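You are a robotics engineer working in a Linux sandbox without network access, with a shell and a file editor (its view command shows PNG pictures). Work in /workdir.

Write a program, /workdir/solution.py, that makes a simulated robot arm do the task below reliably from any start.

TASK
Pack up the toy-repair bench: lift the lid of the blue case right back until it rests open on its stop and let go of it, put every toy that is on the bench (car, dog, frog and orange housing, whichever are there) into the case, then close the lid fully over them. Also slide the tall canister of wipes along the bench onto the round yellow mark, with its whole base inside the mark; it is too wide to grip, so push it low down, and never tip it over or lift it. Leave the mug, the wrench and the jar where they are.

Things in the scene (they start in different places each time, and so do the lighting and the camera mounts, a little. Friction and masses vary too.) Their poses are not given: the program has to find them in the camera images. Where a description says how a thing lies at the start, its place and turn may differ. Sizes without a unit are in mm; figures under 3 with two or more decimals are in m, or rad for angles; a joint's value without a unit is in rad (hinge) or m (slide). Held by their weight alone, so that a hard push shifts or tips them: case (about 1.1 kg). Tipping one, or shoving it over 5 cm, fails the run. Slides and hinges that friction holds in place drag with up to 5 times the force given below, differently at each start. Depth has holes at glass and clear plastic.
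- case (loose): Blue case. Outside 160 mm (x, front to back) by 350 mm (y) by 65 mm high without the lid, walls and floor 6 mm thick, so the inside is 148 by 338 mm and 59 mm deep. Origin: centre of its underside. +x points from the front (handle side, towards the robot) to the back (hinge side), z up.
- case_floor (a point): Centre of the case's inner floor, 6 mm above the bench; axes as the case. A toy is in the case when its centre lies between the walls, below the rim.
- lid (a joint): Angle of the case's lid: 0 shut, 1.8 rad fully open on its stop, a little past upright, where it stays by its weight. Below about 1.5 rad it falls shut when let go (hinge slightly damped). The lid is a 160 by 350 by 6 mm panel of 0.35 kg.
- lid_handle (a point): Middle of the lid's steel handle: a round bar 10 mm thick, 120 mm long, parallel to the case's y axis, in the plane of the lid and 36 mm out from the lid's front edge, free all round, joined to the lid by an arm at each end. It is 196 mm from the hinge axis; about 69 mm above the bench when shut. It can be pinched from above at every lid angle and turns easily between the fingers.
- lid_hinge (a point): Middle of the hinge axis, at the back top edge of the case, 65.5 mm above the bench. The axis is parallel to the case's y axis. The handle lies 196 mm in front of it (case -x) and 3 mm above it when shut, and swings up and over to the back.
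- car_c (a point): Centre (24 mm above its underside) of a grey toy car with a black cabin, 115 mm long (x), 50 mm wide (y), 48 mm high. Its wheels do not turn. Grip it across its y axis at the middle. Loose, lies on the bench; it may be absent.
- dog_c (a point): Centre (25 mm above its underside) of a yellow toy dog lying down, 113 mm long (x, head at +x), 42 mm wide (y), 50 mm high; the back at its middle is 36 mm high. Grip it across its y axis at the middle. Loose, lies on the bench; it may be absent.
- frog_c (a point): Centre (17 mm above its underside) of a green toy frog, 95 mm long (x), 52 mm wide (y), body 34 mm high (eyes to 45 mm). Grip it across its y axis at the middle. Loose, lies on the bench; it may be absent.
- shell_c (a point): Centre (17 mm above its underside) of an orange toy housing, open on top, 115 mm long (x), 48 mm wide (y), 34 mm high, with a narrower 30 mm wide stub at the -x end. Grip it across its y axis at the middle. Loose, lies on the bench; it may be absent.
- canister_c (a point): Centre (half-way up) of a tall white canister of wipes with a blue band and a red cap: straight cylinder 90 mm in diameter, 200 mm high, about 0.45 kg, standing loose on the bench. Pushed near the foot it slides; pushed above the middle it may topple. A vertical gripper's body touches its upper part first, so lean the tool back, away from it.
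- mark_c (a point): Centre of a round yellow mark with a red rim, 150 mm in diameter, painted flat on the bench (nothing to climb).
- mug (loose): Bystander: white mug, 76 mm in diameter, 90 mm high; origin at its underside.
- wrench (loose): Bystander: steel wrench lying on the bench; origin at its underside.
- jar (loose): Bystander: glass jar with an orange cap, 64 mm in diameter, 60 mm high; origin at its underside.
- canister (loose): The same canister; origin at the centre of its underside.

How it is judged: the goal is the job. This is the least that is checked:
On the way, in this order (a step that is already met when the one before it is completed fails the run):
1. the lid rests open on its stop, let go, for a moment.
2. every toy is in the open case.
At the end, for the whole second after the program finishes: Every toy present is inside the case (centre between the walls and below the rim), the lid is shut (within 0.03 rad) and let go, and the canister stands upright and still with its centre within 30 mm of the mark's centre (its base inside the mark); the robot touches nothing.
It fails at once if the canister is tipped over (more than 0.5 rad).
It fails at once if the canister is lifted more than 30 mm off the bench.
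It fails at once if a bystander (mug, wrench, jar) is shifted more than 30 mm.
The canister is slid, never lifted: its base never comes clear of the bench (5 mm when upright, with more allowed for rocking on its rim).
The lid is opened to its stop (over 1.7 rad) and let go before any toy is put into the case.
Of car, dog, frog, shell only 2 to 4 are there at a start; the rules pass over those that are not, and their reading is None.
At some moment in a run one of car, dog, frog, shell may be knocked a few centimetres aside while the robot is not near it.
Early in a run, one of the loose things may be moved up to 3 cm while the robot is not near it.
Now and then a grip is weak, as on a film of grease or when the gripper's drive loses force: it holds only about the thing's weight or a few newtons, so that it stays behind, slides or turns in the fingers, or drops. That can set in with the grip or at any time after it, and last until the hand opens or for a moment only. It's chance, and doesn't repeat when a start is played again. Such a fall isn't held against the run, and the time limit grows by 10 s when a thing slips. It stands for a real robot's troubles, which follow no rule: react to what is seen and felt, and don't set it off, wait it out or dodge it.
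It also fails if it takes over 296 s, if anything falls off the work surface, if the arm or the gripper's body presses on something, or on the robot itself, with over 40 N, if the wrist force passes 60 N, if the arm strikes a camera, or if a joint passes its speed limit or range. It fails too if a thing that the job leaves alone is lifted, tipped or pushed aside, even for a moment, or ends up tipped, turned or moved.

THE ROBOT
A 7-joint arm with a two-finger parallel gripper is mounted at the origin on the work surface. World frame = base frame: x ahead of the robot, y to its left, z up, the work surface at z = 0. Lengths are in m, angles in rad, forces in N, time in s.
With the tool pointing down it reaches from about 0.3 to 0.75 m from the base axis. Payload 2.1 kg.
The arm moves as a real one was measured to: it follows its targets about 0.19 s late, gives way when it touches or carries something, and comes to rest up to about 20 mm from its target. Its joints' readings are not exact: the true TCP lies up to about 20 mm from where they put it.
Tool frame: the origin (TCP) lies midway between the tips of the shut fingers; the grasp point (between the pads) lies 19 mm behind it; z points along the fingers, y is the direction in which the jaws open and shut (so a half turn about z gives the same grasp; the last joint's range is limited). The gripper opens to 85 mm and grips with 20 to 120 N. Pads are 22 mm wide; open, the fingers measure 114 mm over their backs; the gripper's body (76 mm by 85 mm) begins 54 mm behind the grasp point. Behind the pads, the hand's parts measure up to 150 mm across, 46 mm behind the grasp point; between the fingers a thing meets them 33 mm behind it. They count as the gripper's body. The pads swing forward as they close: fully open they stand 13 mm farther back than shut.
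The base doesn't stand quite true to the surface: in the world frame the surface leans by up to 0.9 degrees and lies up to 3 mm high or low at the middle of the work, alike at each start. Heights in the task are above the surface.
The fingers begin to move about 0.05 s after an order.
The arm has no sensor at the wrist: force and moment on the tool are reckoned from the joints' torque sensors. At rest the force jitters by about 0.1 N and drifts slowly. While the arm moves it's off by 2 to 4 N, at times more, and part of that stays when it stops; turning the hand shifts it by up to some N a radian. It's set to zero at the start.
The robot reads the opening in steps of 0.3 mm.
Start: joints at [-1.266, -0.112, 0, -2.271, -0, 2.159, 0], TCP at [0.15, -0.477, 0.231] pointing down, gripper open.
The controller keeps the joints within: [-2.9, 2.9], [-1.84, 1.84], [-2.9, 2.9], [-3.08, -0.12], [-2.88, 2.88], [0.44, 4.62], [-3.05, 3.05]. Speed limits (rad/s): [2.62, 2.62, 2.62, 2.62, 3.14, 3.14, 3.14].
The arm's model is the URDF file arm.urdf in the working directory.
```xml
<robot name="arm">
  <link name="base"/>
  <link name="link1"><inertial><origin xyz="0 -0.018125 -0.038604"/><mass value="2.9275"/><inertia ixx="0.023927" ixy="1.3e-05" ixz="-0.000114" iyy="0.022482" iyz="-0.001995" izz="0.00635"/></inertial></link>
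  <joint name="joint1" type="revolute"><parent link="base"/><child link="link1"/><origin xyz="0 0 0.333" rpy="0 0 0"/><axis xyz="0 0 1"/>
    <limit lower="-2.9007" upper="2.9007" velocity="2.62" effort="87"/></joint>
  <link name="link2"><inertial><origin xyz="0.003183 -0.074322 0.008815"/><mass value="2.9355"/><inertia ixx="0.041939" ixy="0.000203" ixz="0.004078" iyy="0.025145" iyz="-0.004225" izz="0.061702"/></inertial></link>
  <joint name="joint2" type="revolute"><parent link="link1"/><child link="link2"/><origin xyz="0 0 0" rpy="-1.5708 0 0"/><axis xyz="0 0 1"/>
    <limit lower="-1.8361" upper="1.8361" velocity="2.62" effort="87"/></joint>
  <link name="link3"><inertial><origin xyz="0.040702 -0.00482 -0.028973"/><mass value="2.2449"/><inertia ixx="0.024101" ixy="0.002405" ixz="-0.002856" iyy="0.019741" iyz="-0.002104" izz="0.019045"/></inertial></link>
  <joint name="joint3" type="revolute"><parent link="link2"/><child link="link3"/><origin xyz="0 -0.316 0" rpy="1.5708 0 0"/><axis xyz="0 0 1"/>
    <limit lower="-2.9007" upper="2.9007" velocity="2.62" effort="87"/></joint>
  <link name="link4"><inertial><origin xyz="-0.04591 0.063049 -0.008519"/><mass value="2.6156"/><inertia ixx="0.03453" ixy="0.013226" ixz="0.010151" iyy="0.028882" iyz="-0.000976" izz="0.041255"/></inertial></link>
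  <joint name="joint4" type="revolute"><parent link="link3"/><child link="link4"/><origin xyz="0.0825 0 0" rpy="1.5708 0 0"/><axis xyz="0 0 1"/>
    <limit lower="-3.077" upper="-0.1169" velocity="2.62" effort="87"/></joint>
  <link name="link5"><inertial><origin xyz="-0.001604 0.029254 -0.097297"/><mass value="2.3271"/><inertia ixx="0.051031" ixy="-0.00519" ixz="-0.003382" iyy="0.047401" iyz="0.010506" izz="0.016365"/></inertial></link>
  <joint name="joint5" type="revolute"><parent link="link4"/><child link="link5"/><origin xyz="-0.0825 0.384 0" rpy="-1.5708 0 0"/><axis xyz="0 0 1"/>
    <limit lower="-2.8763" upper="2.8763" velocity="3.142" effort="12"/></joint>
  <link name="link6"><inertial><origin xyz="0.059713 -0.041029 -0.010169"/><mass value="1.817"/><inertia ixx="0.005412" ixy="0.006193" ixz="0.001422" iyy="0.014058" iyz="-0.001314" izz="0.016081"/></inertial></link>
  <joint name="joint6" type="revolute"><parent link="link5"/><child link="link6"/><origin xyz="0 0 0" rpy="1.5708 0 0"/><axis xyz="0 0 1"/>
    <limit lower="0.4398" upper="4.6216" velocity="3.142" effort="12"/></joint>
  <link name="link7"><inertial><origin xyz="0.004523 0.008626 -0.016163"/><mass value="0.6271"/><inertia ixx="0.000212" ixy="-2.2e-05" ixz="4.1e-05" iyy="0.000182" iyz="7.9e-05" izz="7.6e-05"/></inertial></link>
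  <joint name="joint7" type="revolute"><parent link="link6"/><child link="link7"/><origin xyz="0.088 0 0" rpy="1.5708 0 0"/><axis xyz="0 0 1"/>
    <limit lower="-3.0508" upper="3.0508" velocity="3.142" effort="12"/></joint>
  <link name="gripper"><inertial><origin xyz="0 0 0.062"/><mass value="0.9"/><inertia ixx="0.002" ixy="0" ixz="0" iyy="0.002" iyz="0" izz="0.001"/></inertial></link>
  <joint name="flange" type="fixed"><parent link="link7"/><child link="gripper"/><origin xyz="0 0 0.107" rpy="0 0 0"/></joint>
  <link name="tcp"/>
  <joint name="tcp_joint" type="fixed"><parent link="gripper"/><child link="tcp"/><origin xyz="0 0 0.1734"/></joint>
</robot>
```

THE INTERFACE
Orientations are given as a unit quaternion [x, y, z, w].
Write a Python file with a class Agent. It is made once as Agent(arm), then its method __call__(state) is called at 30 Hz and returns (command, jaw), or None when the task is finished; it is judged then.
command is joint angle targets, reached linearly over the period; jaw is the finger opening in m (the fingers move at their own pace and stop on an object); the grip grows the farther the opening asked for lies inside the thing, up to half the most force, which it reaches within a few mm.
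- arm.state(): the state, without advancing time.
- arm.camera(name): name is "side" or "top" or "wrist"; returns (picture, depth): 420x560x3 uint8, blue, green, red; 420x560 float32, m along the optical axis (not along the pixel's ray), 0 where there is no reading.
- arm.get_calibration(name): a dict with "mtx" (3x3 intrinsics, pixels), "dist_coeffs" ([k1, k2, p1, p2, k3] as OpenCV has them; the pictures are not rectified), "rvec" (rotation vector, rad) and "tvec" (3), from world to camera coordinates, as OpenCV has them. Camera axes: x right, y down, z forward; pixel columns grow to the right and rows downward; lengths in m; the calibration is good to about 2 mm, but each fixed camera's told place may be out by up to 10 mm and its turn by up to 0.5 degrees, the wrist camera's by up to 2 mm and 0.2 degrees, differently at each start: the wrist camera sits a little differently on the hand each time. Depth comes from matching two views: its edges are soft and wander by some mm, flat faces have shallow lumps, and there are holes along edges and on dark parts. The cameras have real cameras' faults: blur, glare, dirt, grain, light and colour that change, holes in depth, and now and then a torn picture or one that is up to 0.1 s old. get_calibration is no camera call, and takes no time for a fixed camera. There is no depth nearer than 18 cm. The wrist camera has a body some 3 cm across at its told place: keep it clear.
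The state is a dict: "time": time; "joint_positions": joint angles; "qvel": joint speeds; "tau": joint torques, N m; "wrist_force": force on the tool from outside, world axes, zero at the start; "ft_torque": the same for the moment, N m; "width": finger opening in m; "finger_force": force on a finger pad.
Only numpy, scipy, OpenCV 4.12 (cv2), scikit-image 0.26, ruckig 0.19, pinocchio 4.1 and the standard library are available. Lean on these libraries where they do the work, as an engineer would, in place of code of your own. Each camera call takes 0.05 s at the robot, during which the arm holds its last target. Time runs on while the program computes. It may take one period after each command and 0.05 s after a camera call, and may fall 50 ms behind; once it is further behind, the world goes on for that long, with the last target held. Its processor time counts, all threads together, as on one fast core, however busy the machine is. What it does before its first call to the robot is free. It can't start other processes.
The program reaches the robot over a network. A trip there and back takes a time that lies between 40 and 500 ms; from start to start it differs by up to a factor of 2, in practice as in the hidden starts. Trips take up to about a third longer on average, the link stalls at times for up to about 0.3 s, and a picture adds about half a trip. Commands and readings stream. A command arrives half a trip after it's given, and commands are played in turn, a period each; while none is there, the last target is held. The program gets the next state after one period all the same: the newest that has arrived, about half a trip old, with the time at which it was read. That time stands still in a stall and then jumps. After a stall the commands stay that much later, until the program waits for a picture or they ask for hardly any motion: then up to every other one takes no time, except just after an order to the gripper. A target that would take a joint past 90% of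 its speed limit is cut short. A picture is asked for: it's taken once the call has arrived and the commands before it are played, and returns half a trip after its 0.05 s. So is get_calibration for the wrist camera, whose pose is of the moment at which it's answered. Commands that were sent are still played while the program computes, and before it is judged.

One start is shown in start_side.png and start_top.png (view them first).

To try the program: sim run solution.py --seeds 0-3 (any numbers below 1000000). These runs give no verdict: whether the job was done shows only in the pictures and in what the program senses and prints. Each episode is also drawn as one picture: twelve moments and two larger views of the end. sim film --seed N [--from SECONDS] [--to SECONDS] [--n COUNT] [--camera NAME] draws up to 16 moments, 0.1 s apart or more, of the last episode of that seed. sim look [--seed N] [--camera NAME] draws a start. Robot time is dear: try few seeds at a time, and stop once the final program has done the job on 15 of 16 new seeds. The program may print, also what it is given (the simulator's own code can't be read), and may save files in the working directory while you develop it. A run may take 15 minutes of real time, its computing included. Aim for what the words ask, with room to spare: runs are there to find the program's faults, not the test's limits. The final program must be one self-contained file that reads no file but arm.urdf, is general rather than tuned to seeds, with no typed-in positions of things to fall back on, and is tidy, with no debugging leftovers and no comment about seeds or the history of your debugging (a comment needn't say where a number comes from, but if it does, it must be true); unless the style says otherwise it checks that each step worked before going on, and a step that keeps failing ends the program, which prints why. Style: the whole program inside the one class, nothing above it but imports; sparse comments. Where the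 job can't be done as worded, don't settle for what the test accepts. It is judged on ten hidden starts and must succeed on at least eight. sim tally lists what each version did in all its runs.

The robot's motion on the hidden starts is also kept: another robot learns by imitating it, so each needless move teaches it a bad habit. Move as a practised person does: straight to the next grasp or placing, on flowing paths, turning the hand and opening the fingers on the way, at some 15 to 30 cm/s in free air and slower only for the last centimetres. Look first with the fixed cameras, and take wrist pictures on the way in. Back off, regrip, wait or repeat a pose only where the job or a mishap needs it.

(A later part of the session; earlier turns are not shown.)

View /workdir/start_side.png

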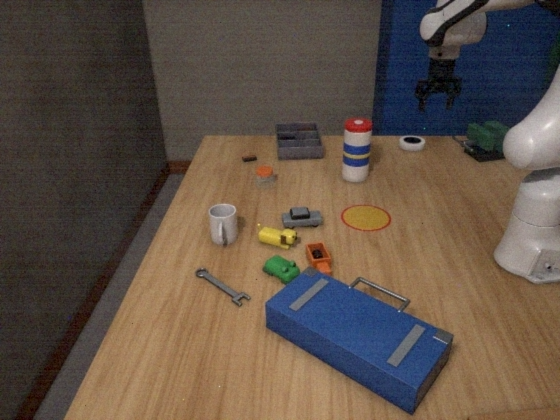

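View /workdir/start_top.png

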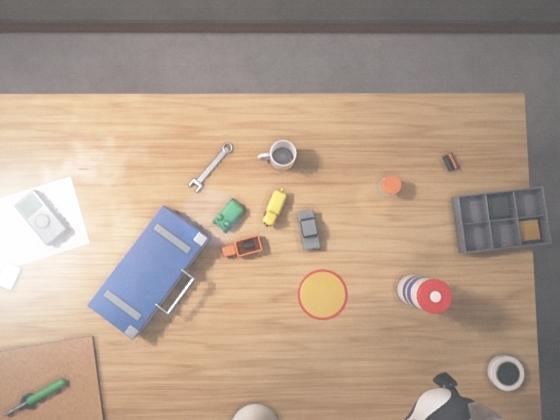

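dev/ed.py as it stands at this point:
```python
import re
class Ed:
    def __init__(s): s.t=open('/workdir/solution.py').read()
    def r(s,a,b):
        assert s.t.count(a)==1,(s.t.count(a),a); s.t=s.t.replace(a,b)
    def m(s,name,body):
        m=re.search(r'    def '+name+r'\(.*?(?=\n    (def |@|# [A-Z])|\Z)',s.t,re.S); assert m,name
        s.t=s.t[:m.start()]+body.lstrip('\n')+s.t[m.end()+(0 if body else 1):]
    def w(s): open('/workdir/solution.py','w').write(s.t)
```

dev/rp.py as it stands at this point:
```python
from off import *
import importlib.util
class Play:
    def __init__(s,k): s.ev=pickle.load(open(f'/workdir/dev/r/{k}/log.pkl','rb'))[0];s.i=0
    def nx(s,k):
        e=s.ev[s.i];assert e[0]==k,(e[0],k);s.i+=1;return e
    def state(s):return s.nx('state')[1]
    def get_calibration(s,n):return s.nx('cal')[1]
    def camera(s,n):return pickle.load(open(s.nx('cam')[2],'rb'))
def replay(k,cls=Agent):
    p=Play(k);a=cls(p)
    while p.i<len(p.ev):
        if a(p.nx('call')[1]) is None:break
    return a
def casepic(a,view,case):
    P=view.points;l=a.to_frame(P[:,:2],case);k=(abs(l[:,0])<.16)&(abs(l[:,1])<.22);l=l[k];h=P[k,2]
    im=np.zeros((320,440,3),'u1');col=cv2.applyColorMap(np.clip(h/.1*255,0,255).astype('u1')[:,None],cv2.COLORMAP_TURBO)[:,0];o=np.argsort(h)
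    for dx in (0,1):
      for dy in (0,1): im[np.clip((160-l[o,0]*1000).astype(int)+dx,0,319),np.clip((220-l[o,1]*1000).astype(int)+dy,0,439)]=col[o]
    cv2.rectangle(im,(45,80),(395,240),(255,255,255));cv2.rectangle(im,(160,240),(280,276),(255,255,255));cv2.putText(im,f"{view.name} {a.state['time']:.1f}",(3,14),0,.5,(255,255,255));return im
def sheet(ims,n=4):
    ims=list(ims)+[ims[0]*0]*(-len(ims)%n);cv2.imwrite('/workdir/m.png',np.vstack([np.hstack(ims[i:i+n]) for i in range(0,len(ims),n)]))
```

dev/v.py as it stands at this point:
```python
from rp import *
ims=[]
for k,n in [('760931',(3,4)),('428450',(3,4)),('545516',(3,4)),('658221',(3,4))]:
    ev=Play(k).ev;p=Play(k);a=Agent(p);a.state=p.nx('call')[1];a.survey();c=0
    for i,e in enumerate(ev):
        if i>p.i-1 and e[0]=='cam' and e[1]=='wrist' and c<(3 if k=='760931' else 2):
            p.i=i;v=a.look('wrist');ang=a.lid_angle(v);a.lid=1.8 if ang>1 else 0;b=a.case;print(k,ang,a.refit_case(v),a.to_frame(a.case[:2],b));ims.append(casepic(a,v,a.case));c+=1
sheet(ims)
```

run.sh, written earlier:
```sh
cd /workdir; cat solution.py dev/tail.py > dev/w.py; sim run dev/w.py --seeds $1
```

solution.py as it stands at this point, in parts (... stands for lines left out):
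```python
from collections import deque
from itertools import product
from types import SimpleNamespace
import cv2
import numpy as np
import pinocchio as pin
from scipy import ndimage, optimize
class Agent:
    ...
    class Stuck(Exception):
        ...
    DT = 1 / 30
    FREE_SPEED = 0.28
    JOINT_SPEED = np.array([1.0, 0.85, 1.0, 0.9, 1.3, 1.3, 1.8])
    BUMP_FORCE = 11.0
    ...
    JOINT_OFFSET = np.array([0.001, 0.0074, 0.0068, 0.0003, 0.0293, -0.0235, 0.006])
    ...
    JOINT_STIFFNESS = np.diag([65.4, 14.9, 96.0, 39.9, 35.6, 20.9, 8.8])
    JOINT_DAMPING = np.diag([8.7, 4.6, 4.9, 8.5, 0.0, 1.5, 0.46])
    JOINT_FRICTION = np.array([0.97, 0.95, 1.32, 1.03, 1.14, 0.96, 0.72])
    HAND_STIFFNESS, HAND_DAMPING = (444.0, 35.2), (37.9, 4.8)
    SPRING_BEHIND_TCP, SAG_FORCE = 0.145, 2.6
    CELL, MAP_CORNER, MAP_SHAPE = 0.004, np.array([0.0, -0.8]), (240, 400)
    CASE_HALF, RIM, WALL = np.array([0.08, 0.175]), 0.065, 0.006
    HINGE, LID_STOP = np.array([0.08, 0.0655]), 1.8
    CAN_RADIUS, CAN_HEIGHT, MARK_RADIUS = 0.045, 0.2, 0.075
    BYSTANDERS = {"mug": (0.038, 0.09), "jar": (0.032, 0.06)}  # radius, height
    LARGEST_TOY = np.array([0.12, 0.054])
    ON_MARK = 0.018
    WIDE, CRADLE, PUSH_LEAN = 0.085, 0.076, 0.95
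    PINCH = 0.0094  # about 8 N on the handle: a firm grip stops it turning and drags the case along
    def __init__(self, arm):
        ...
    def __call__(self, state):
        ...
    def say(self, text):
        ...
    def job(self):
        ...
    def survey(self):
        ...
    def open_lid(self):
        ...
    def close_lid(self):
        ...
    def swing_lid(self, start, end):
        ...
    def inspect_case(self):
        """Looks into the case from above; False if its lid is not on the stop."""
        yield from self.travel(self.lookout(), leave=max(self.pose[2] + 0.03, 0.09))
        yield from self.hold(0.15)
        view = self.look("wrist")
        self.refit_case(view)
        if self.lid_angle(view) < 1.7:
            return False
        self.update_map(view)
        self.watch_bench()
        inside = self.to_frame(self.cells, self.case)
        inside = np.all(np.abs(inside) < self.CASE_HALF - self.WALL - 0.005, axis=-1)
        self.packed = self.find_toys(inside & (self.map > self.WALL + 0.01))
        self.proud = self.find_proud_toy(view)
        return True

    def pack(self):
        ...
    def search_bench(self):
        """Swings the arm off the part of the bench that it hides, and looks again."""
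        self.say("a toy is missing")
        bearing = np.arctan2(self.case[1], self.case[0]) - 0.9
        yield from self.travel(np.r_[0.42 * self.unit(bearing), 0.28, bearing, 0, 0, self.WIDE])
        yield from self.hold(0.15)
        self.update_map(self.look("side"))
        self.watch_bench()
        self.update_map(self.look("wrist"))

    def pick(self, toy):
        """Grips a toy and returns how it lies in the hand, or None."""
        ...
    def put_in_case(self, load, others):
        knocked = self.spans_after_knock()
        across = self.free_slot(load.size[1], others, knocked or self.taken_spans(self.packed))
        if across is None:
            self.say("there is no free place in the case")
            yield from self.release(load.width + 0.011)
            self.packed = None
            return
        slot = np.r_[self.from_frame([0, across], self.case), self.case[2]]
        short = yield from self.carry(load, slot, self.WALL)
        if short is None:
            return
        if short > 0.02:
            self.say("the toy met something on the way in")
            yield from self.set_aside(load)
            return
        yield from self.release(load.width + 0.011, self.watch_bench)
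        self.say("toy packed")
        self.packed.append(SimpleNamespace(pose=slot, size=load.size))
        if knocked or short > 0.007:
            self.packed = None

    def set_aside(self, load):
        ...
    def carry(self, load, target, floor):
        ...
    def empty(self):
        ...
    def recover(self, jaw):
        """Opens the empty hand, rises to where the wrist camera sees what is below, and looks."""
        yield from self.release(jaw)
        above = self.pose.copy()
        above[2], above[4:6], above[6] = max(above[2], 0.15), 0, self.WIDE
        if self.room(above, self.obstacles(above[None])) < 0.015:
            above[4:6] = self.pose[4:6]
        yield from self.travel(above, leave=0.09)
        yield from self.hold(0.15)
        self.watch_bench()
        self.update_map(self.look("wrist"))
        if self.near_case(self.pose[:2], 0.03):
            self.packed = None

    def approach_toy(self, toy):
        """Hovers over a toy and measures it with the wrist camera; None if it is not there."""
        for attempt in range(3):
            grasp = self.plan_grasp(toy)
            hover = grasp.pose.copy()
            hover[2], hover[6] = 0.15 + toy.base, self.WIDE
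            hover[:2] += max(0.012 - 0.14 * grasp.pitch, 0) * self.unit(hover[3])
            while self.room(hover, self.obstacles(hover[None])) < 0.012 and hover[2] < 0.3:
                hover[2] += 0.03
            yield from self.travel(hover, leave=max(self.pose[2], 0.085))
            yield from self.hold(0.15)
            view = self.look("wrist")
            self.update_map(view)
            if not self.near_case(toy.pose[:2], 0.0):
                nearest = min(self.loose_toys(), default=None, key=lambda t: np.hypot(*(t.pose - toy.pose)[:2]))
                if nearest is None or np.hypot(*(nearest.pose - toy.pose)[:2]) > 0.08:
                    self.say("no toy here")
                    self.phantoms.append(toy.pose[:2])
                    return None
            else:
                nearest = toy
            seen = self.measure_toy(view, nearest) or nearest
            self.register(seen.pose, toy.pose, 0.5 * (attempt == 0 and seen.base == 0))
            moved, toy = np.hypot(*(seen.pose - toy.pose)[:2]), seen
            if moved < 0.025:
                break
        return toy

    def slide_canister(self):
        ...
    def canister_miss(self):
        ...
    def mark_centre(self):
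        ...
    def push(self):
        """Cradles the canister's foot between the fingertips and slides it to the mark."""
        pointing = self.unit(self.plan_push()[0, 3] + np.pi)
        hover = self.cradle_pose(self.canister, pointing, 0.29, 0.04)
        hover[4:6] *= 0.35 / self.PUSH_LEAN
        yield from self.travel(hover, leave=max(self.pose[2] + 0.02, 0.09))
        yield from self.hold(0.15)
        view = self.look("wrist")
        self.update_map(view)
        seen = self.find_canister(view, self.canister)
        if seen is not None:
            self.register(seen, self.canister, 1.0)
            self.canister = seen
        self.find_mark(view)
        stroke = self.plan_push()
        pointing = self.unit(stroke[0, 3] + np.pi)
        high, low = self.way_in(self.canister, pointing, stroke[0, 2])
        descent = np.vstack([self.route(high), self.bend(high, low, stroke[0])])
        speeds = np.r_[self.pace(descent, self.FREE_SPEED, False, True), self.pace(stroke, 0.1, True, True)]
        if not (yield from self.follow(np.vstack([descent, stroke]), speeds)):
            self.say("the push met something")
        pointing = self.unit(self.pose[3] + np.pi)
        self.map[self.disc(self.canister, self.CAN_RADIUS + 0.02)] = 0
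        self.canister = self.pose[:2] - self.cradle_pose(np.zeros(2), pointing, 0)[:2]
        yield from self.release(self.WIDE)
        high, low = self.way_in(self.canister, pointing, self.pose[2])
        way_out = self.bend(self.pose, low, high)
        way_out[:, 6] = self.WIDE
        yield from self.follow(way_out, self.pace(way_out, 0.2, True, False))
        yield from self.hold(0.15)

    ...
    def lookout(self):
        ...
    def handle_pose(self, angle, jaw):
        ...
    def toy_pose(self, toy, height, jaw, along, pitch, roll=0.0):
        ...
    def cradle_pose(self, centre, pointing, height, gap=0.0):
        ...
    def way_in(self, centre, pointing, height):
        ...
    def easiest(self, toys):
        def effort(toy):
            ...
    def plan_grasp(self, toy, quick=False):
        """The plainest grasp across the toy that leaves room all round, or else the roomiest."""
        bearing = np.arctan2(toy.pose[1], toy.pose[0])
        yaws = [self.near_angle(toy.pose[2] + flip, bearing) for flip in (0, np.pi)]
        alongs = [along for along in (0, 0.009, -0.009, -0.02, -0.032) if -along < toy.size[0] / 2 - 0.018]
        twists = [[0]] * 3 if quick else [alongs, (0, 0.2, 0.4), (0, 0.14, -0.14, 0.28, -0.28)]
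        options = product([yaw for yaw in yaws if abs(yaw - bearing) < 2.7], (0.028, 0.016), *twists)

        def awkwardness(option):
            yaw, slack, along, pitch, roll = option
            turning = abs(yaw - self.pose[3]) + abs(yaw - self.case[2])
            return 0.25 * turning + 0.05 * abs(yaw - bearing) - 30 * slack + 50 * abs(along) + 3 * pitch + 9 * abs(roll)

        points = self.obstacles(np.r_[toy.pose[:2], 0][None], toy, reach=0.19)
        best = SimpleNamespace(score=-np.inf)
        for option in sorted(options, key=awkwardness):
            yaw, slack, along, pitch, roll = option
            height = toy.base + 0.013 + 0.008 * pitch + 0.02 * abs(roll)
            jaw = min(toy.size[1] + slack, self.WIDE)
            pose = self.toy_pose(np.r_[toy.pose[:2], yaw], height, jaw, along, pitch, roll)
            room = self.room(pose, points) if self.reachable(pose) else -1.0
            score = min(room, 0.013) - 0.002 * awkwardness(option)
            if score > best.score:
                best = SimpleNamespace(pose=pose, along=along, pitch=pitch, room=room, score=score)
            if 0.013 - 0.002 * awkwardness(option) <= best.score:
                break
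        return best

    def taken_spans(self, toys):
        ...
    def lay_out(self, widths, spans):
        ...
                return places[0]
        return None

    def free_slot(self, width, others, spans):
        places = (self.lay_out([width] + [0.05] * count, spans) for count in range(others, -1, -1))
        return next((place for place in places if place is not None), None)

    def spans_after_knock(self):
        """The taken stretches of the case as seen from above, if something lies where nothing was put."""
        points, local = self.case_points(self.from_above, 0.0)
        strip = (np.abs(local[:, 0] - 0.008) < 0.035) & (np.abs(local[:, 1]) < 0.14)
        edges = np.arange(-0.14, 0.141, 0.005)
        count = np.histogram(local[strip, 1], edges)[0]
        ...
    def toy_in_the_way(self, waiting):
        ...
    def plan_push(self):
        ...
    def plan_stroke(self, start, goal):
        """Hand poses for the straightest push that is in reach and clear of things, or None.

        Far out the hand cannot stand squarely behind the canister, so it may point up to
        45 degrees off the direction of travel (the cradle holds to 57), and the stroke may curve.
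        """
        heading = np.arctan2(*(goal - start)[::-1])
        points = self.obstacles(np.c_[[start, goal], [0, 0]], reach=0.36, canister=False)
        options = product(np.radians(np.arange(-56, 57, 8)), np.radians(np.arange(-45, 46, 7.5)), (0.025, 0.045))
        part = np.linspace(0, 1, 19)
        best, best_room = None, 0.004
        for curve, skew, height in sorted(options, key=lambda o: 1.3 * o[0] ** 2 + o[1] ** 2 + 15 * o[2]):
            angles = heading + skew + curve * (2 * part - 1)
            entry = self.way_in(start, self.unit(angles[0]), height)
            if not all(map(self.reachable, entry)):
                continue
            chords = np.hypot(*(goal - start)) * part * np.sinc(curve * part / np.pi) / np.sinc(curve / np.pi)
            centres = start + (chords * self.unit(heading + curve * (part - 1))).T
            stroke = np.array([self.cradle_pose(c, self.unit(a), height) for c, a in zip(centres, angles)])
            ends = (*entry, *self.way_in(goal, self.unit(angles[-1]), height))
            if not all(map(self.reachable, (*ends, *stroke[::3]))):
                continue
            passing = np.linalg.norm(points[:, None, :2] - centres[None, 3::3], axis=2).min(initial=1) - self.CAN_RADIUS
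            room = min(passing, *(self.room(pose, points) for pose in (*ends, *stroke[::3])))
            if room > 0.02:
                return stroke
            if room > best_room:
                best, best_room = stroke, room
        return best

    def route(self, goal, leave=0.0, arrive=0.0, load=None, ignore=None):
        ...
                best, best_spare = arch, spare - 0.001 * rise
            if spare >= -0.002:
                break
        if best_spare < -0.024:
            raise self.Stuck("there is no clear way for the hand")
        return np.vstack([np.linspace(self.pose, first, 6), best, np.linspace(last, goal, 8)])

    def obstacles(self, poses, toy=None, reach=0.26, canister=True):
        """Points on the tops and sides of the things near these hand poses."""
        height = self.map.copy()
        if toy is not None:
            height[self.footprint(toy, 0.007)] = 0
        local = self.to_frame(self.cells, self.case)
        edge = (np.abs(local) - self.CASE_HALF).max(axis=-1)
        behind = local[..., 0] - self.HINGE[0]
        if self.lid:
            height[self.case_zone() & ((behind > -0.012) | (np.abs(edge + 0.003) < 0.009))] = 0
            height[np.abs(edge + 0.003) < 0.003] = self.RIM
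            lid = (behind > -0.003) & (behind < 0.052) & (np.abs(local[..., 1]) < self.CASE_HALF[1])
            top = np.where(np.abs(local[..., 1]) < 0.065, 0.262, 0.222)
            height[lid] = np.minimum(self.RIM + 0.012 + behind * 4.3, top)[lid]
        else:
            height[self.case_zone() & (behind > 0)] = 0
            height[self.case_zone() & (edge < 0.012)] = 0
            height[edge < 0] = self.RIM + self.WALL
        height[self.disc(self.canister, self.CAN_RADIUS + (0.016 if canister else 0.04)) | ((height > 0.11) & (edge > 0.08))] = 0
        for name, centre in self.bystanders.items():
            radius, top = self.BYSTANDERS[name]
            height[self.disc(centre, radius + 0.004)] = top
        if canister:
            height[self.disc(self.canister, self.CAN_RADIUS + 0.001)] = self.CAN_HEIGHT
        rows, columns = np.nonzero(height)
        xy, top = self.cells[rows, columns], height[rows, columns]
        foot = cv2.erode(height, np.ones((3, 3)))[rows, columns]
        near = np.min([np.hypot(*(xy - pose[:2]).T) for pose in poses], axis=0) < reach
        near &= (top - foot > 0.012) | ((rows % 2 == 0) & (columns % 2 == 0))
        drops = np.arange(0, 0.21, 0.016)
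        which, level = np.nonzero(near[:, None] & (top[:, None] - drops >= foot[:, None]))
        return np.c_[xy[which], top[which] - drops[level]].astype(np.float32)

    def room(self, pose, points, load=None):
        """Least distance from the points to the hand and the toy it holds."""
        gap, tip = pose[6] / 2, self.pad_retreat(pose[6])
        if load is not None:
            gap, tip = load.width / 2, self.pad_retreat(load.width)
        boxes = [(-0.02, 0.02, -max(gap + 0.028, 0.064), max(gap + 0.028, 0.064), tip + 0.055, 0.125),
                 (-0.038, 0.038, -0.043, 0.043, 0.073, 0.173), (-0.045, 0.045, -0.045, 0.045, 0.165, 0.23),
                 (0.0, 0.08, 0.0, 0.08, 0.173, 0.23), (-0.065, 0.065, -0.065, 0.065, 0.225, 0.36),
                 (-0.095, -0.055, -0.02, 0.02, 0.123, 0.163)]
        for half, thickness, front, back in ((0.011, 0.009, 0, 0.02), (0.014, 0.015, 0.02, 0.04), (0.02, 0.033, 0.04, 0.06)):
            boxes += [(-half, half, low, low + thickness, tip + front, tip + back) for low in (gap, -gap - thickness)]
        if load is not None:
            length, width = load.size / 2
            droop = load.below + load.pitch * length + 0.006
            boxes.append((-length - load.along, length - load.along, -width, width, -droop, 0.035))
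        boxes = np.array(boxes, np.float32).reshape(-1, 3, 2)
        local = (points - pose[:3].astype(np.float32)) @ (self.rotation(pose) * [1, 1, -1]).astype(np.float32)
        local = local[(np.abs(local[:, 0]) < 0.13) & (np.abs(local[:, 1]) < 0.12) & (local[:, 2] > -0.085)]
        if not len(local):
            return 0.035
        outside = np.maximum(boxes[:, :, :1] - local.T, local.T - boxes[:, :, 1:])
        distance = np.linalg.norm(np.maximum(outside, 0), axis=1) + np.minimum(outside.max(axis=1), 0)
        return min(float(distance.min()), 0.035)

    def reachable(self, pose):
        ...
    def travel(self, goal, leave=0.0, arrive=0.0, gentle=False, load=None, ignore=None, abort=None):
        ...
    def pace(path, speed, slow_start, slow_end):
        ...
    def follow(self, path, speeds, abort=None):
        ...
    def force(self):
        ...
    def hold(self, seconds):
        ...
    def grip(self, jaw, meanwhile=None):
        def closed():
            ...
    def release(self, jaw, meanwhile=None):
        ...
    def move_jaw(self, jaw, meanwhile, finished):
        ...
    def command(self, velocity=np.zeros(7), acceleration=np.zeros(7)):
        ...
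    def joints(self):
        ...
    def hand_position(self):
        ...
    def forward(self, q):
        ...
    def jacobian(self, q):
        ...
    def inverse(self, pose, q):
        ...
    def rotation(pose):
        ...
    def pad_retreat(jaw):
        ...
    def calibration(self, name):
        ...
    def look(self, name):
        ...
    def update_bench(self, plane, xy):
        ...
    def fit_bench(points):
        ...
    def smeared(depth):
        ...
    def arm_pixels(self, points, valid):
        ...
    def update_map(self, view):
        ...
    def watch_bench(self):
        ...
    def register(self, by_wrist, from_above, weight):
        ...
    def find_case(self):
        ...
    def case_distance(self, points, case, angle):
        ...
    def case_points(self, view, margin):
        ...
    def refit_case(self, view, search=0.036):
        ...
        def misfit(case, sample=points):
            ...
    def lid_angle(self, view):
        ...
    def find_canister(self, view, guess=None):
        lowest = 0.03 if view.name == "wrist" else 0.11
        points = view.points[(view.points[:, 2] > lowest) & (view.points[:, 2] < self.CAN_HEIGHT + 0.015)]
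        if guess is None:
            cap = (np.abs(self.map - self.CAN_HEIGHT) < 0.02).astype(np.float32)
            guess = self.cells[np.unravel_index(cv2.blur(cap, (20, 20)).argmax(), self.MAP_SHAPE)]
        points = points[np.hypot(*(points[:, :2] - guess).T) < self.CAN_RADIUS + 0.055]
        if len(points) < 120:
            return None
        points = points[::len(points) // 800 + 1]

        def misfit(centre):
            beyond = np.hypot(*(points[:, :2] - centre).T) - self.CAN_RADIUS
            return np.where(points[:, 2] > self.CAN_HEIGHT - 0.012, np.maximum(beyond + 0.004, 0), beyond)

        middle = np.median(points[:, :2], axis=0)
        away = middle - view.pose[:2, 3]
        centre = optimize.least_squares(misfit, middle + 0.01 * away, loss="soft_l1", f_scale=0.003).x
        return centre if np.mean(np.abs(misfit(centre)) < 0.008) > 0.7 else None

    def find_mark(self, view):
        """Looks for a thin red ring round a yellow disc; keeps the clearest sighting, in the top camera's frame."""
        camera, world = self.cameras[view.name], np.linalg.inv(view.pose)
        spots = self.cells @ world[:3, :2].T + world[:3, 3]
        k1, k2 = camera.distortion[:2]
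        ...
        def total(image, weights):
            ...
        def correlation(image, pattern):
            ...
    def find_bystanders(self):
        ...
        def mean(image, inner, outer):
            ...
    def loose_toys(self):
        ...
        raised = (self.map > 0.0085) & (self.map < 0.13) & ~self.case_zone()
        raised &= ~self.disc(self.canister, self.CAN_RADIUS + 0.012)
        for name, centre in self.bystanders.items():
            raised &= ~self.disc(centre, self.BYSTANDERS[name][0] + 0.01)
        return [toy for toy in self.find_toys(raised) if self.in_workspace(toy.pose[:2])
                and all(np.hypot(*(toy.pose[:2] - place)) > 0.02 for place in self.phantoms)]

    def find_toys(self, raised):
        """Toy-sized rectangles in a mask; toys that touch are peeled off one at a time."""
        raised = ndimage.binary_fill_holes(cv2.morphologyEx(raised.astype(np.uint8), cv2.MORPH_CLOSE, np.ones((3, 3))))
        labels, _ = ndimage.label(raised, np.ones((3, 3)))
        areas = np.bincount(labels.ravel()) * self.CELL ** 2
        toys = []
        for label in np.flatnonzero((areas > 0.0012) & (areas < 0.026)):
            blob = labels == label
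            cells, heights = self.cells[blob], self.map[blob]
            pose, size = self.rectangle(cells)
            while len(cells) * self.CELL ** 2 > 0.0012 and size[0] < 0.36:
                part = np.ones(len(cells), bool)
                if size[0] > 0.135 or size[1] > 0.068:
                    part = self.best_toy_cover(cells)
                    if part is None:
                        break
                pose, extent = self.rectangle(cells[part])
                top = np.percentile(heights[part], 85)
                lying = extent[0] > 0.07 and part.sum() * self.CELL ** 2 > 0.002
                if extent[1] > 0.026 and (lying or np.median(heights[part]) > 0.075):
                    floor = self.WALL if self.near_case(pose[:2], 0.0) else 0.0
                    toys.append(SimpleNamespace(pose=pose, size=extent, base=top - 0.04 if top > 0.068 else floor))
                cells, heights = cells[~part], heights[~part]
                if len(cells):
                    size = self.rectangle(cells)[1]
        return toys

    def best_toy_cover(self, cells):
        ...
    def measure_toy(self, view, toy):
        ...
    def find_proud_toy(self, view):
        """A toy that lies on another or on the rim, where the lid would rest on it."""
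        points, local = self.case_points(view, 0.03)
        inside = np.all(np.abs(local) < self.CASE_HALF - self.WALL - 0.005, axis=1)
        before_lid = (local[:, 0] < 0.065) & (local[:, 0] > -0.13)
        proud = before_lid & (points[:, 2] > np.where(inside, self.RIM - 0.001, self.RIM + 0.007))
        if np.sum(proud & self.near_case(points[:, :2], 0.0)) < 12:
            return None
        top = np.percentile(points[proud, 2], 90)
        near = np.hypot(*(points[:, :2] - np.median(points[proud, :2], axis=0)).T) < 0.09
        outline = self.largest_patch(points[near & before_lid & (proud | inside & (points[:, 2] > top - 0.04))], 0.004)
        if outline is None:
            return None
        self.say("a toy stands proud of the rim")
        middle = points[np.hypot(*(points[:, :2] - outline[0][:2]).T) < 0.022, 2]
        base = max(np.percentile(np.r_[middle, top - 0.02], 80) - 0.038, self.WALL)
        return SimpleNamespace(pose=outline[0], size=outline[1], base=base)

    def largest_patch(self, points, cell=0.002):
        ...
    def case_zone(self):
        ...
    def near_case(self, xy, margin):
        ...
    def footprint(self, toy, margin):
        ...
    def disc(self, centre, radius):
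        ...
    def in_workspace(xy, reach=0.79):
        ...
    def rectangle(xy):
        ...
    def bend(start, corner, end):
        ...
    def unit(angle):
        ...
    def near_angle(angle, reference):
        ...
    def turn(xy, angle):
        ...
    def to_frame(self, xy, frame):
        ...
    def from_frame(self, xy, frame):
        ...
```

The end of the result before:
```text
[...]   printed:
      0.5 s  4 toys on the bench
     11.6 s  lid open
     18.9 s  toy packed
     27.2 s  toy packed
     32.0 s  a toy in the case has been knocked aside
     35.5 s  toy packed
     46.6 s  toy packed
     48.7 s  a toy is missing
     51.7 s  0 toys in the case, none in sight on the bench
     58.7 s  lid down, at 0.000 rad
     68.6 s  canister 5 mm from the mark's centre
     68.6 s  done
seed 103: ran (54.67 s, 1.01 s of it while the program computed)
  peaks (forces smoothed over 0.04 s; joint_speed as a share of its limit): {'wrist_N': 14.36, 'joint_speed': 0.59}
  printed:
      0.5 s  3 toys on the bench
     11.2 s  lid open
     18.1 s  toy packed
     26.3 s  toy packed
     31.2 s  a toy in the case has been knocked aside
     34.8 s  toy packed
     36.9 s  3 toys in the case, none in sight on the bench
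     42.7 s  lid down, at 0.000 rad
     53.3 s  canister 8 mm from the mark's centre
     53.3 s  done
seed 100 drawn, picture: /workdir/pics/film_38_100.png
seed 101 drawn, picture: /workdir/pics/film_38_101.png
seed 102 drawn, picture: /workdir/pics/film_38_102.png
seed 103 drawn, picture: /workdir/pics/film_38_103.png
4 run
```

```bash
cd /workdir; sim film --seed 102 --from 46.5 --to 48.7 --n 4 --camera wrist
```

View /workdir/pics/part_4_102.png

View /workdir/pics/film_38_102.png

```text
picture: /workdir/pics/part_4_102.png
```

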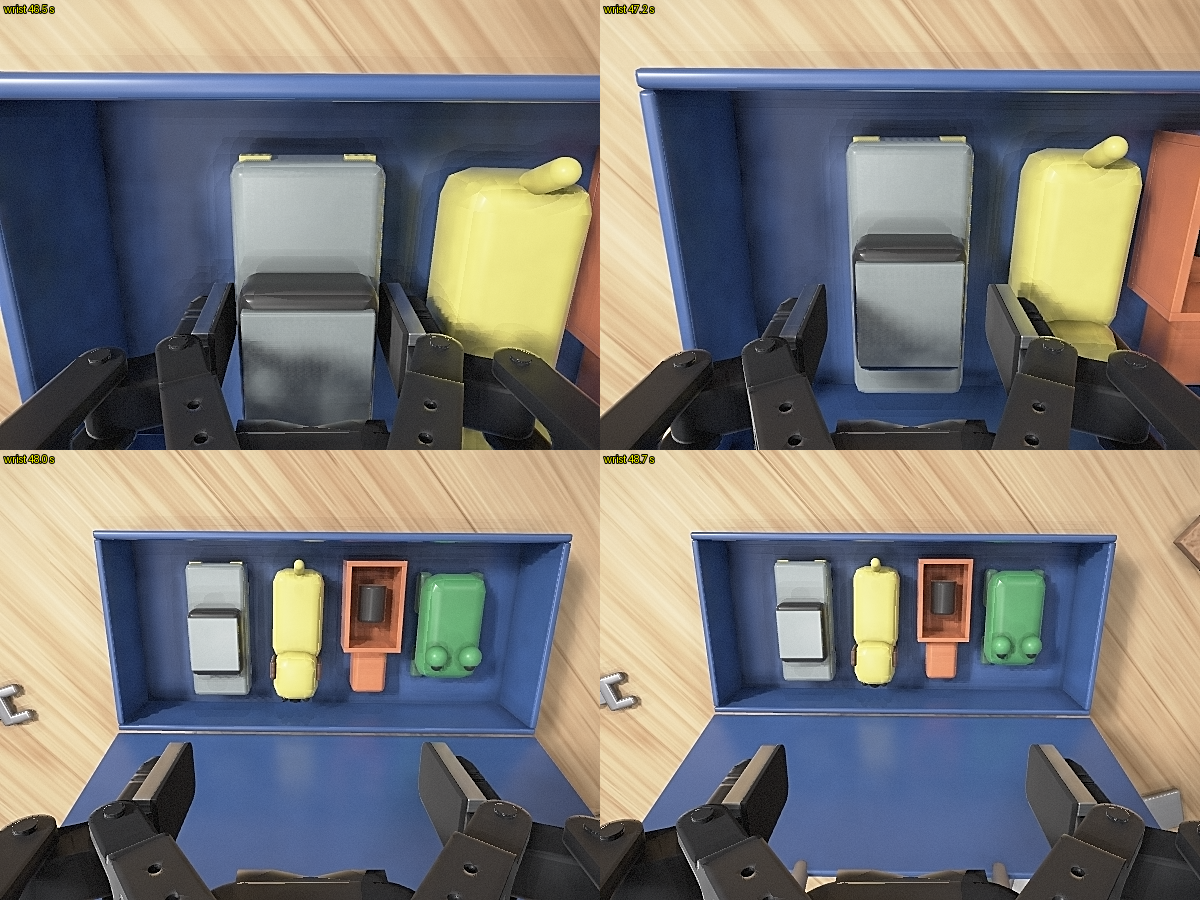

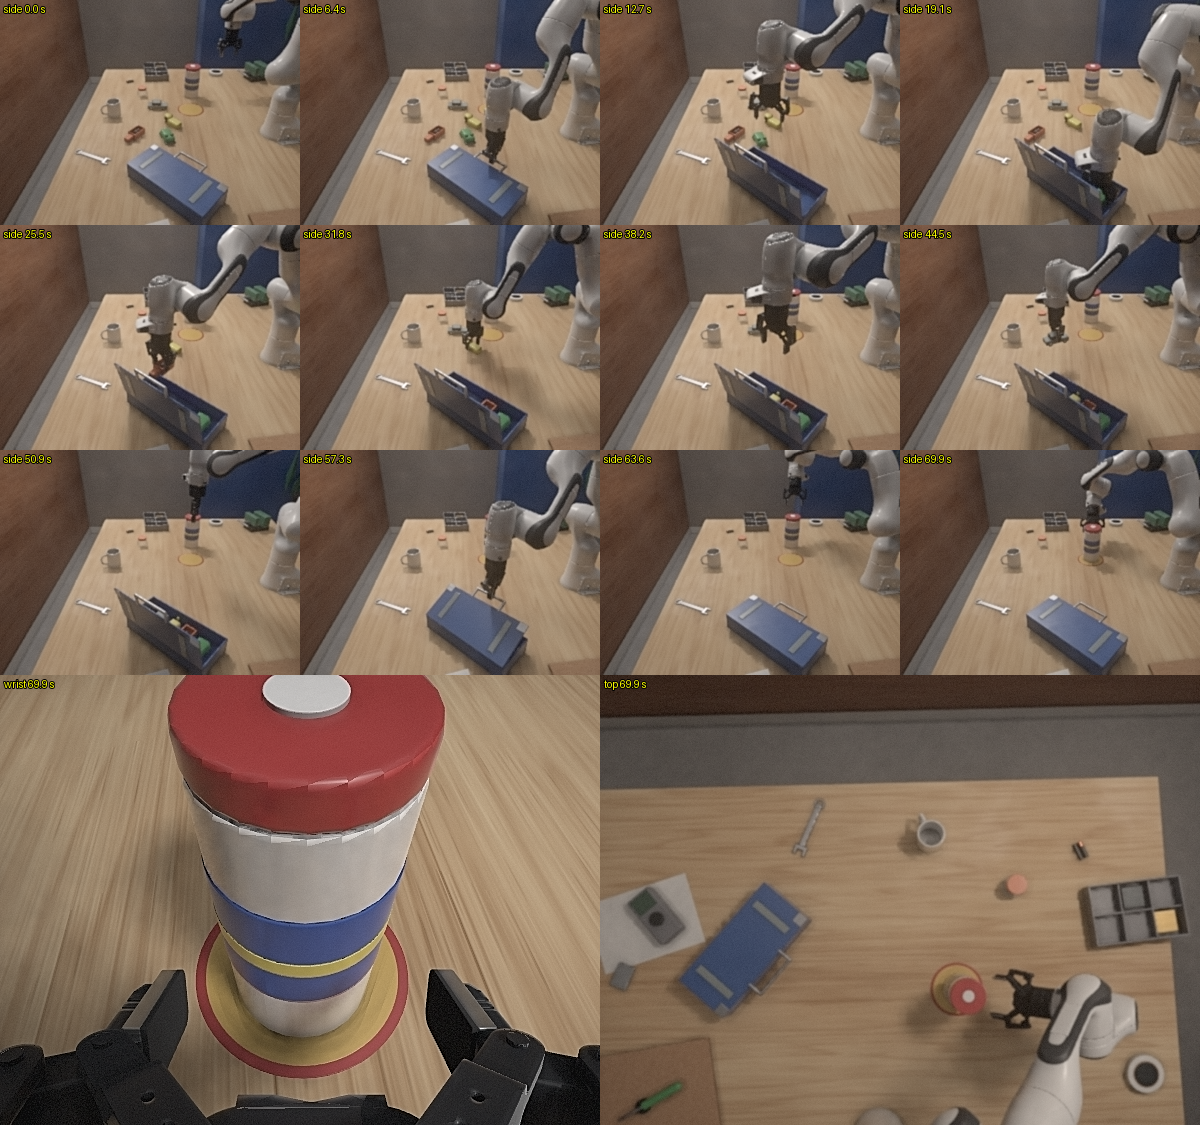

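```bash
cd /workdir/dev; python3 - <<'E'
from ed import *
e=Ed()
e.r('''        self.update_map(view)
        self.watch_bench()
        inside = self.to_frame(self.cells, self.case)
        inside = np.all(np.abs(inside) < self.CASE_HALF - self.WALL - 0.005, axis=-1)
        self.packed = self.find_toys(inside & (self.map > self.WALL + 0.01))
''','''        self.watch_bench()
        self.map[self.near_case(self.cells, 0.0)] = 0
        self.update_map(view)
        inside = self.near_case(self.cells, -self.WALL - 0.005)
        self.packed = self.find_toys(inside & (self.map > self.WALL + 0.012), largest=np.inf)
''')
e.r("def find_toys(self, raised):","def find_toys(self, raised, largest=0.026):")
e.r("(areas < 0.026)","(areas < largest)")
e.r('''        knocked = self.spans_after_knock()
        across = self.free_slot(load.size[1], others, knocked or self.taken_spans(self.packed))
''','''        across = self.free_slot(load.size[1], others, self.taken_spans(self.packed))
        spans = self.spans_from_above()
        knocked = across is not None and any(low - 0.005 < across + load.size[1] / 2
                                             and high + 0.005 > across - load.size[1] / 2 for low, high in spans)
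        if knocked:
            self.say("something lies in the toy's place")
            across = self.free_slot(load.size[1], others, spans)
''')
e.m('spans_after_knock','''
    def spans_from_above(self):
        """The taken stretches of the case as the top camera sees them, and as remembered where it cannot."""
        points, local = self.case_points(self.from_above, 0.0)
        strip = np.abs(local[:, 0] - 0.008) < 0.035
        edges = np.arange(-0.14, 0.141, 0.005)
        count = np.histogram(local[strip, 1], edges)[0]
        taken = np.histogram(local[strip & (points[:, 2] > 0.018), 1], edges)[0] > np.maximum(0.3 * count, 4)
        for low, high in self.taken_spans(self.packed):
            taken |= (edges[:-1] > low) & (edges[1:] < high) & (count < 8)
        taken = ndimage.binary_closing(np.pad(taken, 3), np.ones(4))[3:-3]
        runs = [run for run, in ndimage.find_objects(ndimage.label(taken)[0])]
        return [(edges[run.start], edges[run.stop]) for run in runs if run.stop - run.start > 3]
''')
e.r('''        points = self.obstacles(np.c_[[start, goal], [0, 0]], reach=0.36, canister=False)
''','''        points = self.obstacles([start, goal], reach=0.36, canister=False)
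        points = points[points[:, 2] > 0.015]
''')
e.r("self.obstacles(np.r_[toy.pose[:2], 0][None], toy, reach=0.19)","self.obstacles([toy.pose], toy, reach=0.19)")
e.r("self.obstacles(hover[None])","self.obstacles([hover])")
e.r("self.obstacles(above[None])","self.obstacles([above])")
e.r('''def obstacles(self, poses,''','''def obstacles(self, places,''')
e.r("near these hand poses.","near these places.")
e.r("np.hypot(*(xy - pose[:2]).T) for pose in poses]","np.hypot(*(xy - place[:2]).T) for place in places]")
e.r('''        height[self.disc(self.canister, self.CAN_RADIUS + (0.016 if canister else 0.04)) | ((height > 0.11) & (edge > 0.08))] = 0
''','''        height[self.disc(self.canister, self.CAN_RADIUS + (0.016 if canister else 0.04))] = 0
        height[(height > 0.125) & (edge > 0.08)] = 0
''')
e.r('''        boxes = [(-0.02''','''        # Ranges of tool x, tool y and distance behind the TCP: links, body, flange, its lug, wrist, camera.
        boxes = [(-0.02''')
e.r('''        for half, thickness, front, back in ((0.011, 0.009, 0, 0.02), (0.014, 0.015, 0.02, 0.04), (0.02, 0.033, 0.04, 0.06)):
''','''        finger = ((0.011, 0.009, 0, 0.02), (0.014, 0.015, 0.02, 0.04), (0.02, 0.033, 0.04, 0.06))
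        for half, thickness, front, back in finger:
''')
e.r('''        middle = points[np.hypot(*(points[:, :2] - outline[0][:2]).T) < 0.022, 2]''','''        middle = points[np.hypot(*(points[:, :2] - outline[0][:2]).T) < 0.022, 2]''')
e.r('''            if not self.near_case(toy.pose[:2], 0.0):
                nearest = min''','''            nearest = toy
            if not self.near_case(toy.pose[:2], 0.0):
                nearest = min''')
e.r('''            else:
                nearest = toy
''','')
e.r("            pose, size = self.rectangle(cells)\n            while","            size = self.rectangle(cells)[1]\n            while")
e.w()
s=open('tail.py').read()
s+='''    def spans_from_above(s):
        r=Base.spans_from_above(s); s.say(f'  spans {(np.array(r)*1000).round().tolist()} known {(np.array(s.taken_spans(s.packed))*1000).round().tolist()}'); return r
'''
open('tail.py','w').write(s)
E
bash run.sh 102,103,9
```

```text
seed 102: ran (63.94 s, 1.21 s of it while the program computed)
  peaks (forces smoothed over 0.04 s; joint_speed as a share of its limit): {'wrist_N': 9.79, 'joint_speed': 0.59}
  printed:
    LOG /workdir/dev/r/015859
      0.6 s  4 toys on the bench
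      4.6 s    case True [-3.9 -1.9] -0.007
      4.6 s    reg [-1. -4.] shift [0. 0.]
     11.5 s    case True [ 1.5 -0.5] 0.003
     11.6 s  lid open
     13.7 s    reg [-4. -0.] shift [-1. -3.]
     15.6 s    spans [] known []
     18.9 s  toy packed
     21.9 s    reg [-3.  2.] shift [-3. -3.]
     23.8 s    spans [[80.0, 140.0]] known [[78.0, 131.0]]
     27.2 s  toy packed
     30.2 s    reg [-0.  1.] shift [-4. -2.]
     32.1 s    spans [[15.0, 140.0]] known [[78.0, 131.0], [9.0, 60.0]]
     35.5 s  toy packed
     38.9 s    reg [-0.  1.] shift [-4. -1.]
     40.9 s    spans [[-50.0, 140.0]] known [[78.0, 131.0], [9.0, 60.0], [-56.0, -11.0]]
     44.8 s  toy packed
     46.9 s    case True [-0.   0.7] -0.0
     47.0 s  4 toys in the case, none in sight on the bench
     52.7 s  lid down, at 0.005 rad
     56.9 s    reg [ 1. -2.] shift [-4. -1.]
     62.6 s  canister 5 mm from the mark's centre
     62.6 s  done
seed 103: ran (68.76 s, 1.33 s of it while the program computed)
  peaks (forces smoothed over 0.04 s; joint_speed as a share of its limit): {'wrist_N': 17.39, 'joint_speed': 0.59}
  printed:
    LOG /workdir/dev/r/477758
      0.5 s  3 toys on the bench
      4.2 s    case True [ -1.8 -10.4] 0.006
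      4.2 s    reg [ 8. -7.] shift [0. 0.]
     11.0 s    case True [2.8 2.8] -0.003
     11.2 s  lid open
     13.1 s    reg [-4. -2.] shift [ 5. -4.]
     15.0 s    spans [] known []
     18.1 s  toy packed
     21.1 s    reg [-1. -2.] shift [ 3. -5.]
     22.9 s    spans [[65.0, 120.0]] known [[63.0, 113.0]]
     26.3 s  toy packed
     29.4 s    reg [-3.  3.] shift [ 2. -6.]
     31.2 s    spans [[-45.0, 5.0], [70.0, 120.0]] known [[63.0, 113.0], [-21.0, 32.0]]
     34.6 s  the toy met something on the way in
     38.3 s  toy set aside
     42.2 s    case True [0.1 0.3] 0.001
     44.3 s    reg [3. 2.] shift [ 1. -5.]
     46.2 s    spans [[-50.0, 5.0], [65.0, 120.0]] known [[65.0, 123.0], [-54.0, 0.0]]
     49.0 s  toy packed
     51.1 s    case True [-0.1  0. ] 0.0
     51.3 s  3 toys in the case, none in sight on the bench
     56.9 s  lid down, at 0.000 rad
     61.1 s    reg [-0. -4.] shift [ 2. -4.]
     67.4 s  canister 8 mm from the mark's centre
     67.4 s  done
seed 9: ran (82.21 s, 1.42 s of it while the program computed)
  peaks (forces smoothed over 0.04 s; joint_speed as a share of its limit): {'wrist_N': 12.74, 'joint_speed': 0.59}
  printed:
    LOG /workdir/dev/r/774926
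      0.6 s  4 toys on the bench
      4.4 s    case True [-9.4  1. ] 0.028
      4.4 s    reg [-6. -7.] shift [0. 0.]
     11.3 s    case True [2.2 1. ] -0.006
     11.5 s  lid open
     13.8 s    reg [-3. -5.] shift [-4. -4.]
     15.7 s    spans [] known []
     19.2 s  toy packed
     22.5 s    reg [-3. -2.] shift [-5. -7.]
     24.4 s    spans [[80.0, 135.0]] known [[82.0, 131.0]]
     27.9 s  toy packed
     31.1 s    reg [-2. -5.] shift [-7. -8.]
     33.0 s    spans [[20.0, 135.0]] known [[82.0, 131.0], [19.0, 62.0]]
     36.9 s  toy packed
     40.0 s    reg [-0.  4.] shift [ -8. -10.]
     41.9 s    spans [[-55.0, 0.0], [20.0, 65.0], [110.0, 140.0]] known [[82.0, 131.0], [19.0, 62.0], [-55.0, -2.0]]
     45.7 s  toy packed
     47.7 s    case True [0.  0.8] -0.0
     47.8 s  4 toys in the case, none in sight on the bench
     53.5 s  lid down, at 0.000 rad
     57.9 s    reg [ 2. -3.] shift [-8. -8.]
     63.4 s  canister 92 mm from the mark's centre
     65.1 s    reg [-30.  77.] shift [ -6. -11.]
     69.3 s  canister 89 mm from the mark's centre
     71.1 s    reg [-36.  74.] shift [ -6. -11.]
     75.1 s  canister 89 mm from the mark's centre
     76.9 s    reg [-42.  71.] shift [ -6. -11.]
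     80.8 s  canister 89 mm from the mark's centre
     80.8 s  giving up: cannot get the canister onto the mark
seed 9 drawn, picture: /workdir/pics/film_41_9.png
seed 102 drawn, picture: /workdir/pics/film_41_102.png
seed 103 drawn, picture: /workdir/pics/film_41_103.png
3 run
```

```bash
cd /workdir/dev; python3 - <<'E'
from ed import *
e=Ed()
e.r('''        middle = np.median(points[:, :2], axis=0)
        away = middle - view.pose[:2, 3]
        centre = optimize.least_squares(misfit, middle + 0.01 * away, loss="soft_l1", f_scale=0.003).x
        return centre if np.mean(np.abs(misfit(centre)) < 0.008) > 0.7 else None
''','''        # A camera sees the near side of the wall, so the axis lies beyond it.
        middle = np.median(points[:, :2], axis=0)
        away = middle - view.pose[:2, 3]
        start = middle + 0.04 * np.mean(~on_cap) * away / max(np.hypot(*away), 1e-6)
        centre = optimize.least_squares(misfit, start, loss="soft_l1", f_scale=0.003).x
        width = np.ptp(self.turn(points[:, :2], -np.arctan2(away[1], away[0]))[:, 1])
        return centre if width > 0.05 and np.mean(np.abs(misfit(centre)) < 0.008) > 0.7 else None
''')
e.r("np.where(points[:, 2] > self.CAN_HEIGHT - 0.012, np.max","np.where(on_cap, np.max")
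e.r("        points = points[::len(points) // 800 + 1]\n","        points = points[::len(points) // 800 + 1]\n        on_cap = points[:, 2] > self.CAN_HEIGHT - 0.012\n")
e.r("        self.find_mark(view)\n        stroke","        self.find_mark(view)\n        if self.canister_miss() <= self.ON_MARK:\n            return\n        stroke")
a=e.t.index("        across = self.free_slot(load.size[1], others, self.taken");b=e.t.index("        if across is None:")
e.t=e.t[:a]+'''        width, remembered, seen = load.size[1], self.taken_spans(self.packed), self.spans_from_above()
        across = self.free_slot(width, others, remembered)

        def gap(spans):
            return min([0.036] + [max(low - across, across - high) - width / 2 for low, high in spans])

        knocked = across is not None and gap(seen) < gap(remembered) - 0.012
        if knocked:
            self.say("a toy in the case has been knocked aside")
            across = self.free_slot(width, others, seen)
'''+e.t[b:]
e.w()
E
cat > v.py <<'E'
from rp import *
for k in sorted(os.listdir('dev/r')):
    p=Play(k);ev=p.ev;a=Agent(p);a.say=lambda t:0;a.state=p.nx('call')[1];a.survey();c0=a.canister
    W=[i for i,e in enumerate(ev) if e[0]=='cam' and e[1]=='wrist'][1:];out=[]
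    for i in W:
        p.i=i;v=a.look('wrist');H=a.forward(a.joints())
        if H[2,2]>-.7:
            c=a.find_canister(v,a.mark_centre());out.append(None if c is None else ((c-a.mark_centre())*1000).round().tolist())
    print(k,a.shift['side'],out)
E
python3 v.py
```

```text
015859 [0.0027 0.0075] [[-4.0, -7.0]]
166698 [0.0021 0.0024] [[-3.0, -2.0]]
218008 [-0.0008 -0.0109] []
428450 [-0.0053 -0.0052] []
476212 [ 0.0046 -0.008 ] [[6.0, -12.0]]
477758 [-0.0003  0.0013] [[6.0, -16.0]]
537795 [-0.0097 -0.0075] []
545516 [0.0003 0.0019] []
565895 [-0.0015  0.0033] []
658221 [ 0.0051 -0.0102] []
755688 [-0.0055  0.0082] []
760931 [-0.0116  0.0039] [[12.0, -1.0]]
766212 [-0.0159  0.0039] [[6.0, -8.0]]
774926 [-0.0036  0.0061] [[1.0, -18.0], [-2.0, -16.0], [-2.0, -15.0], [-2.0, -15.0]]
```

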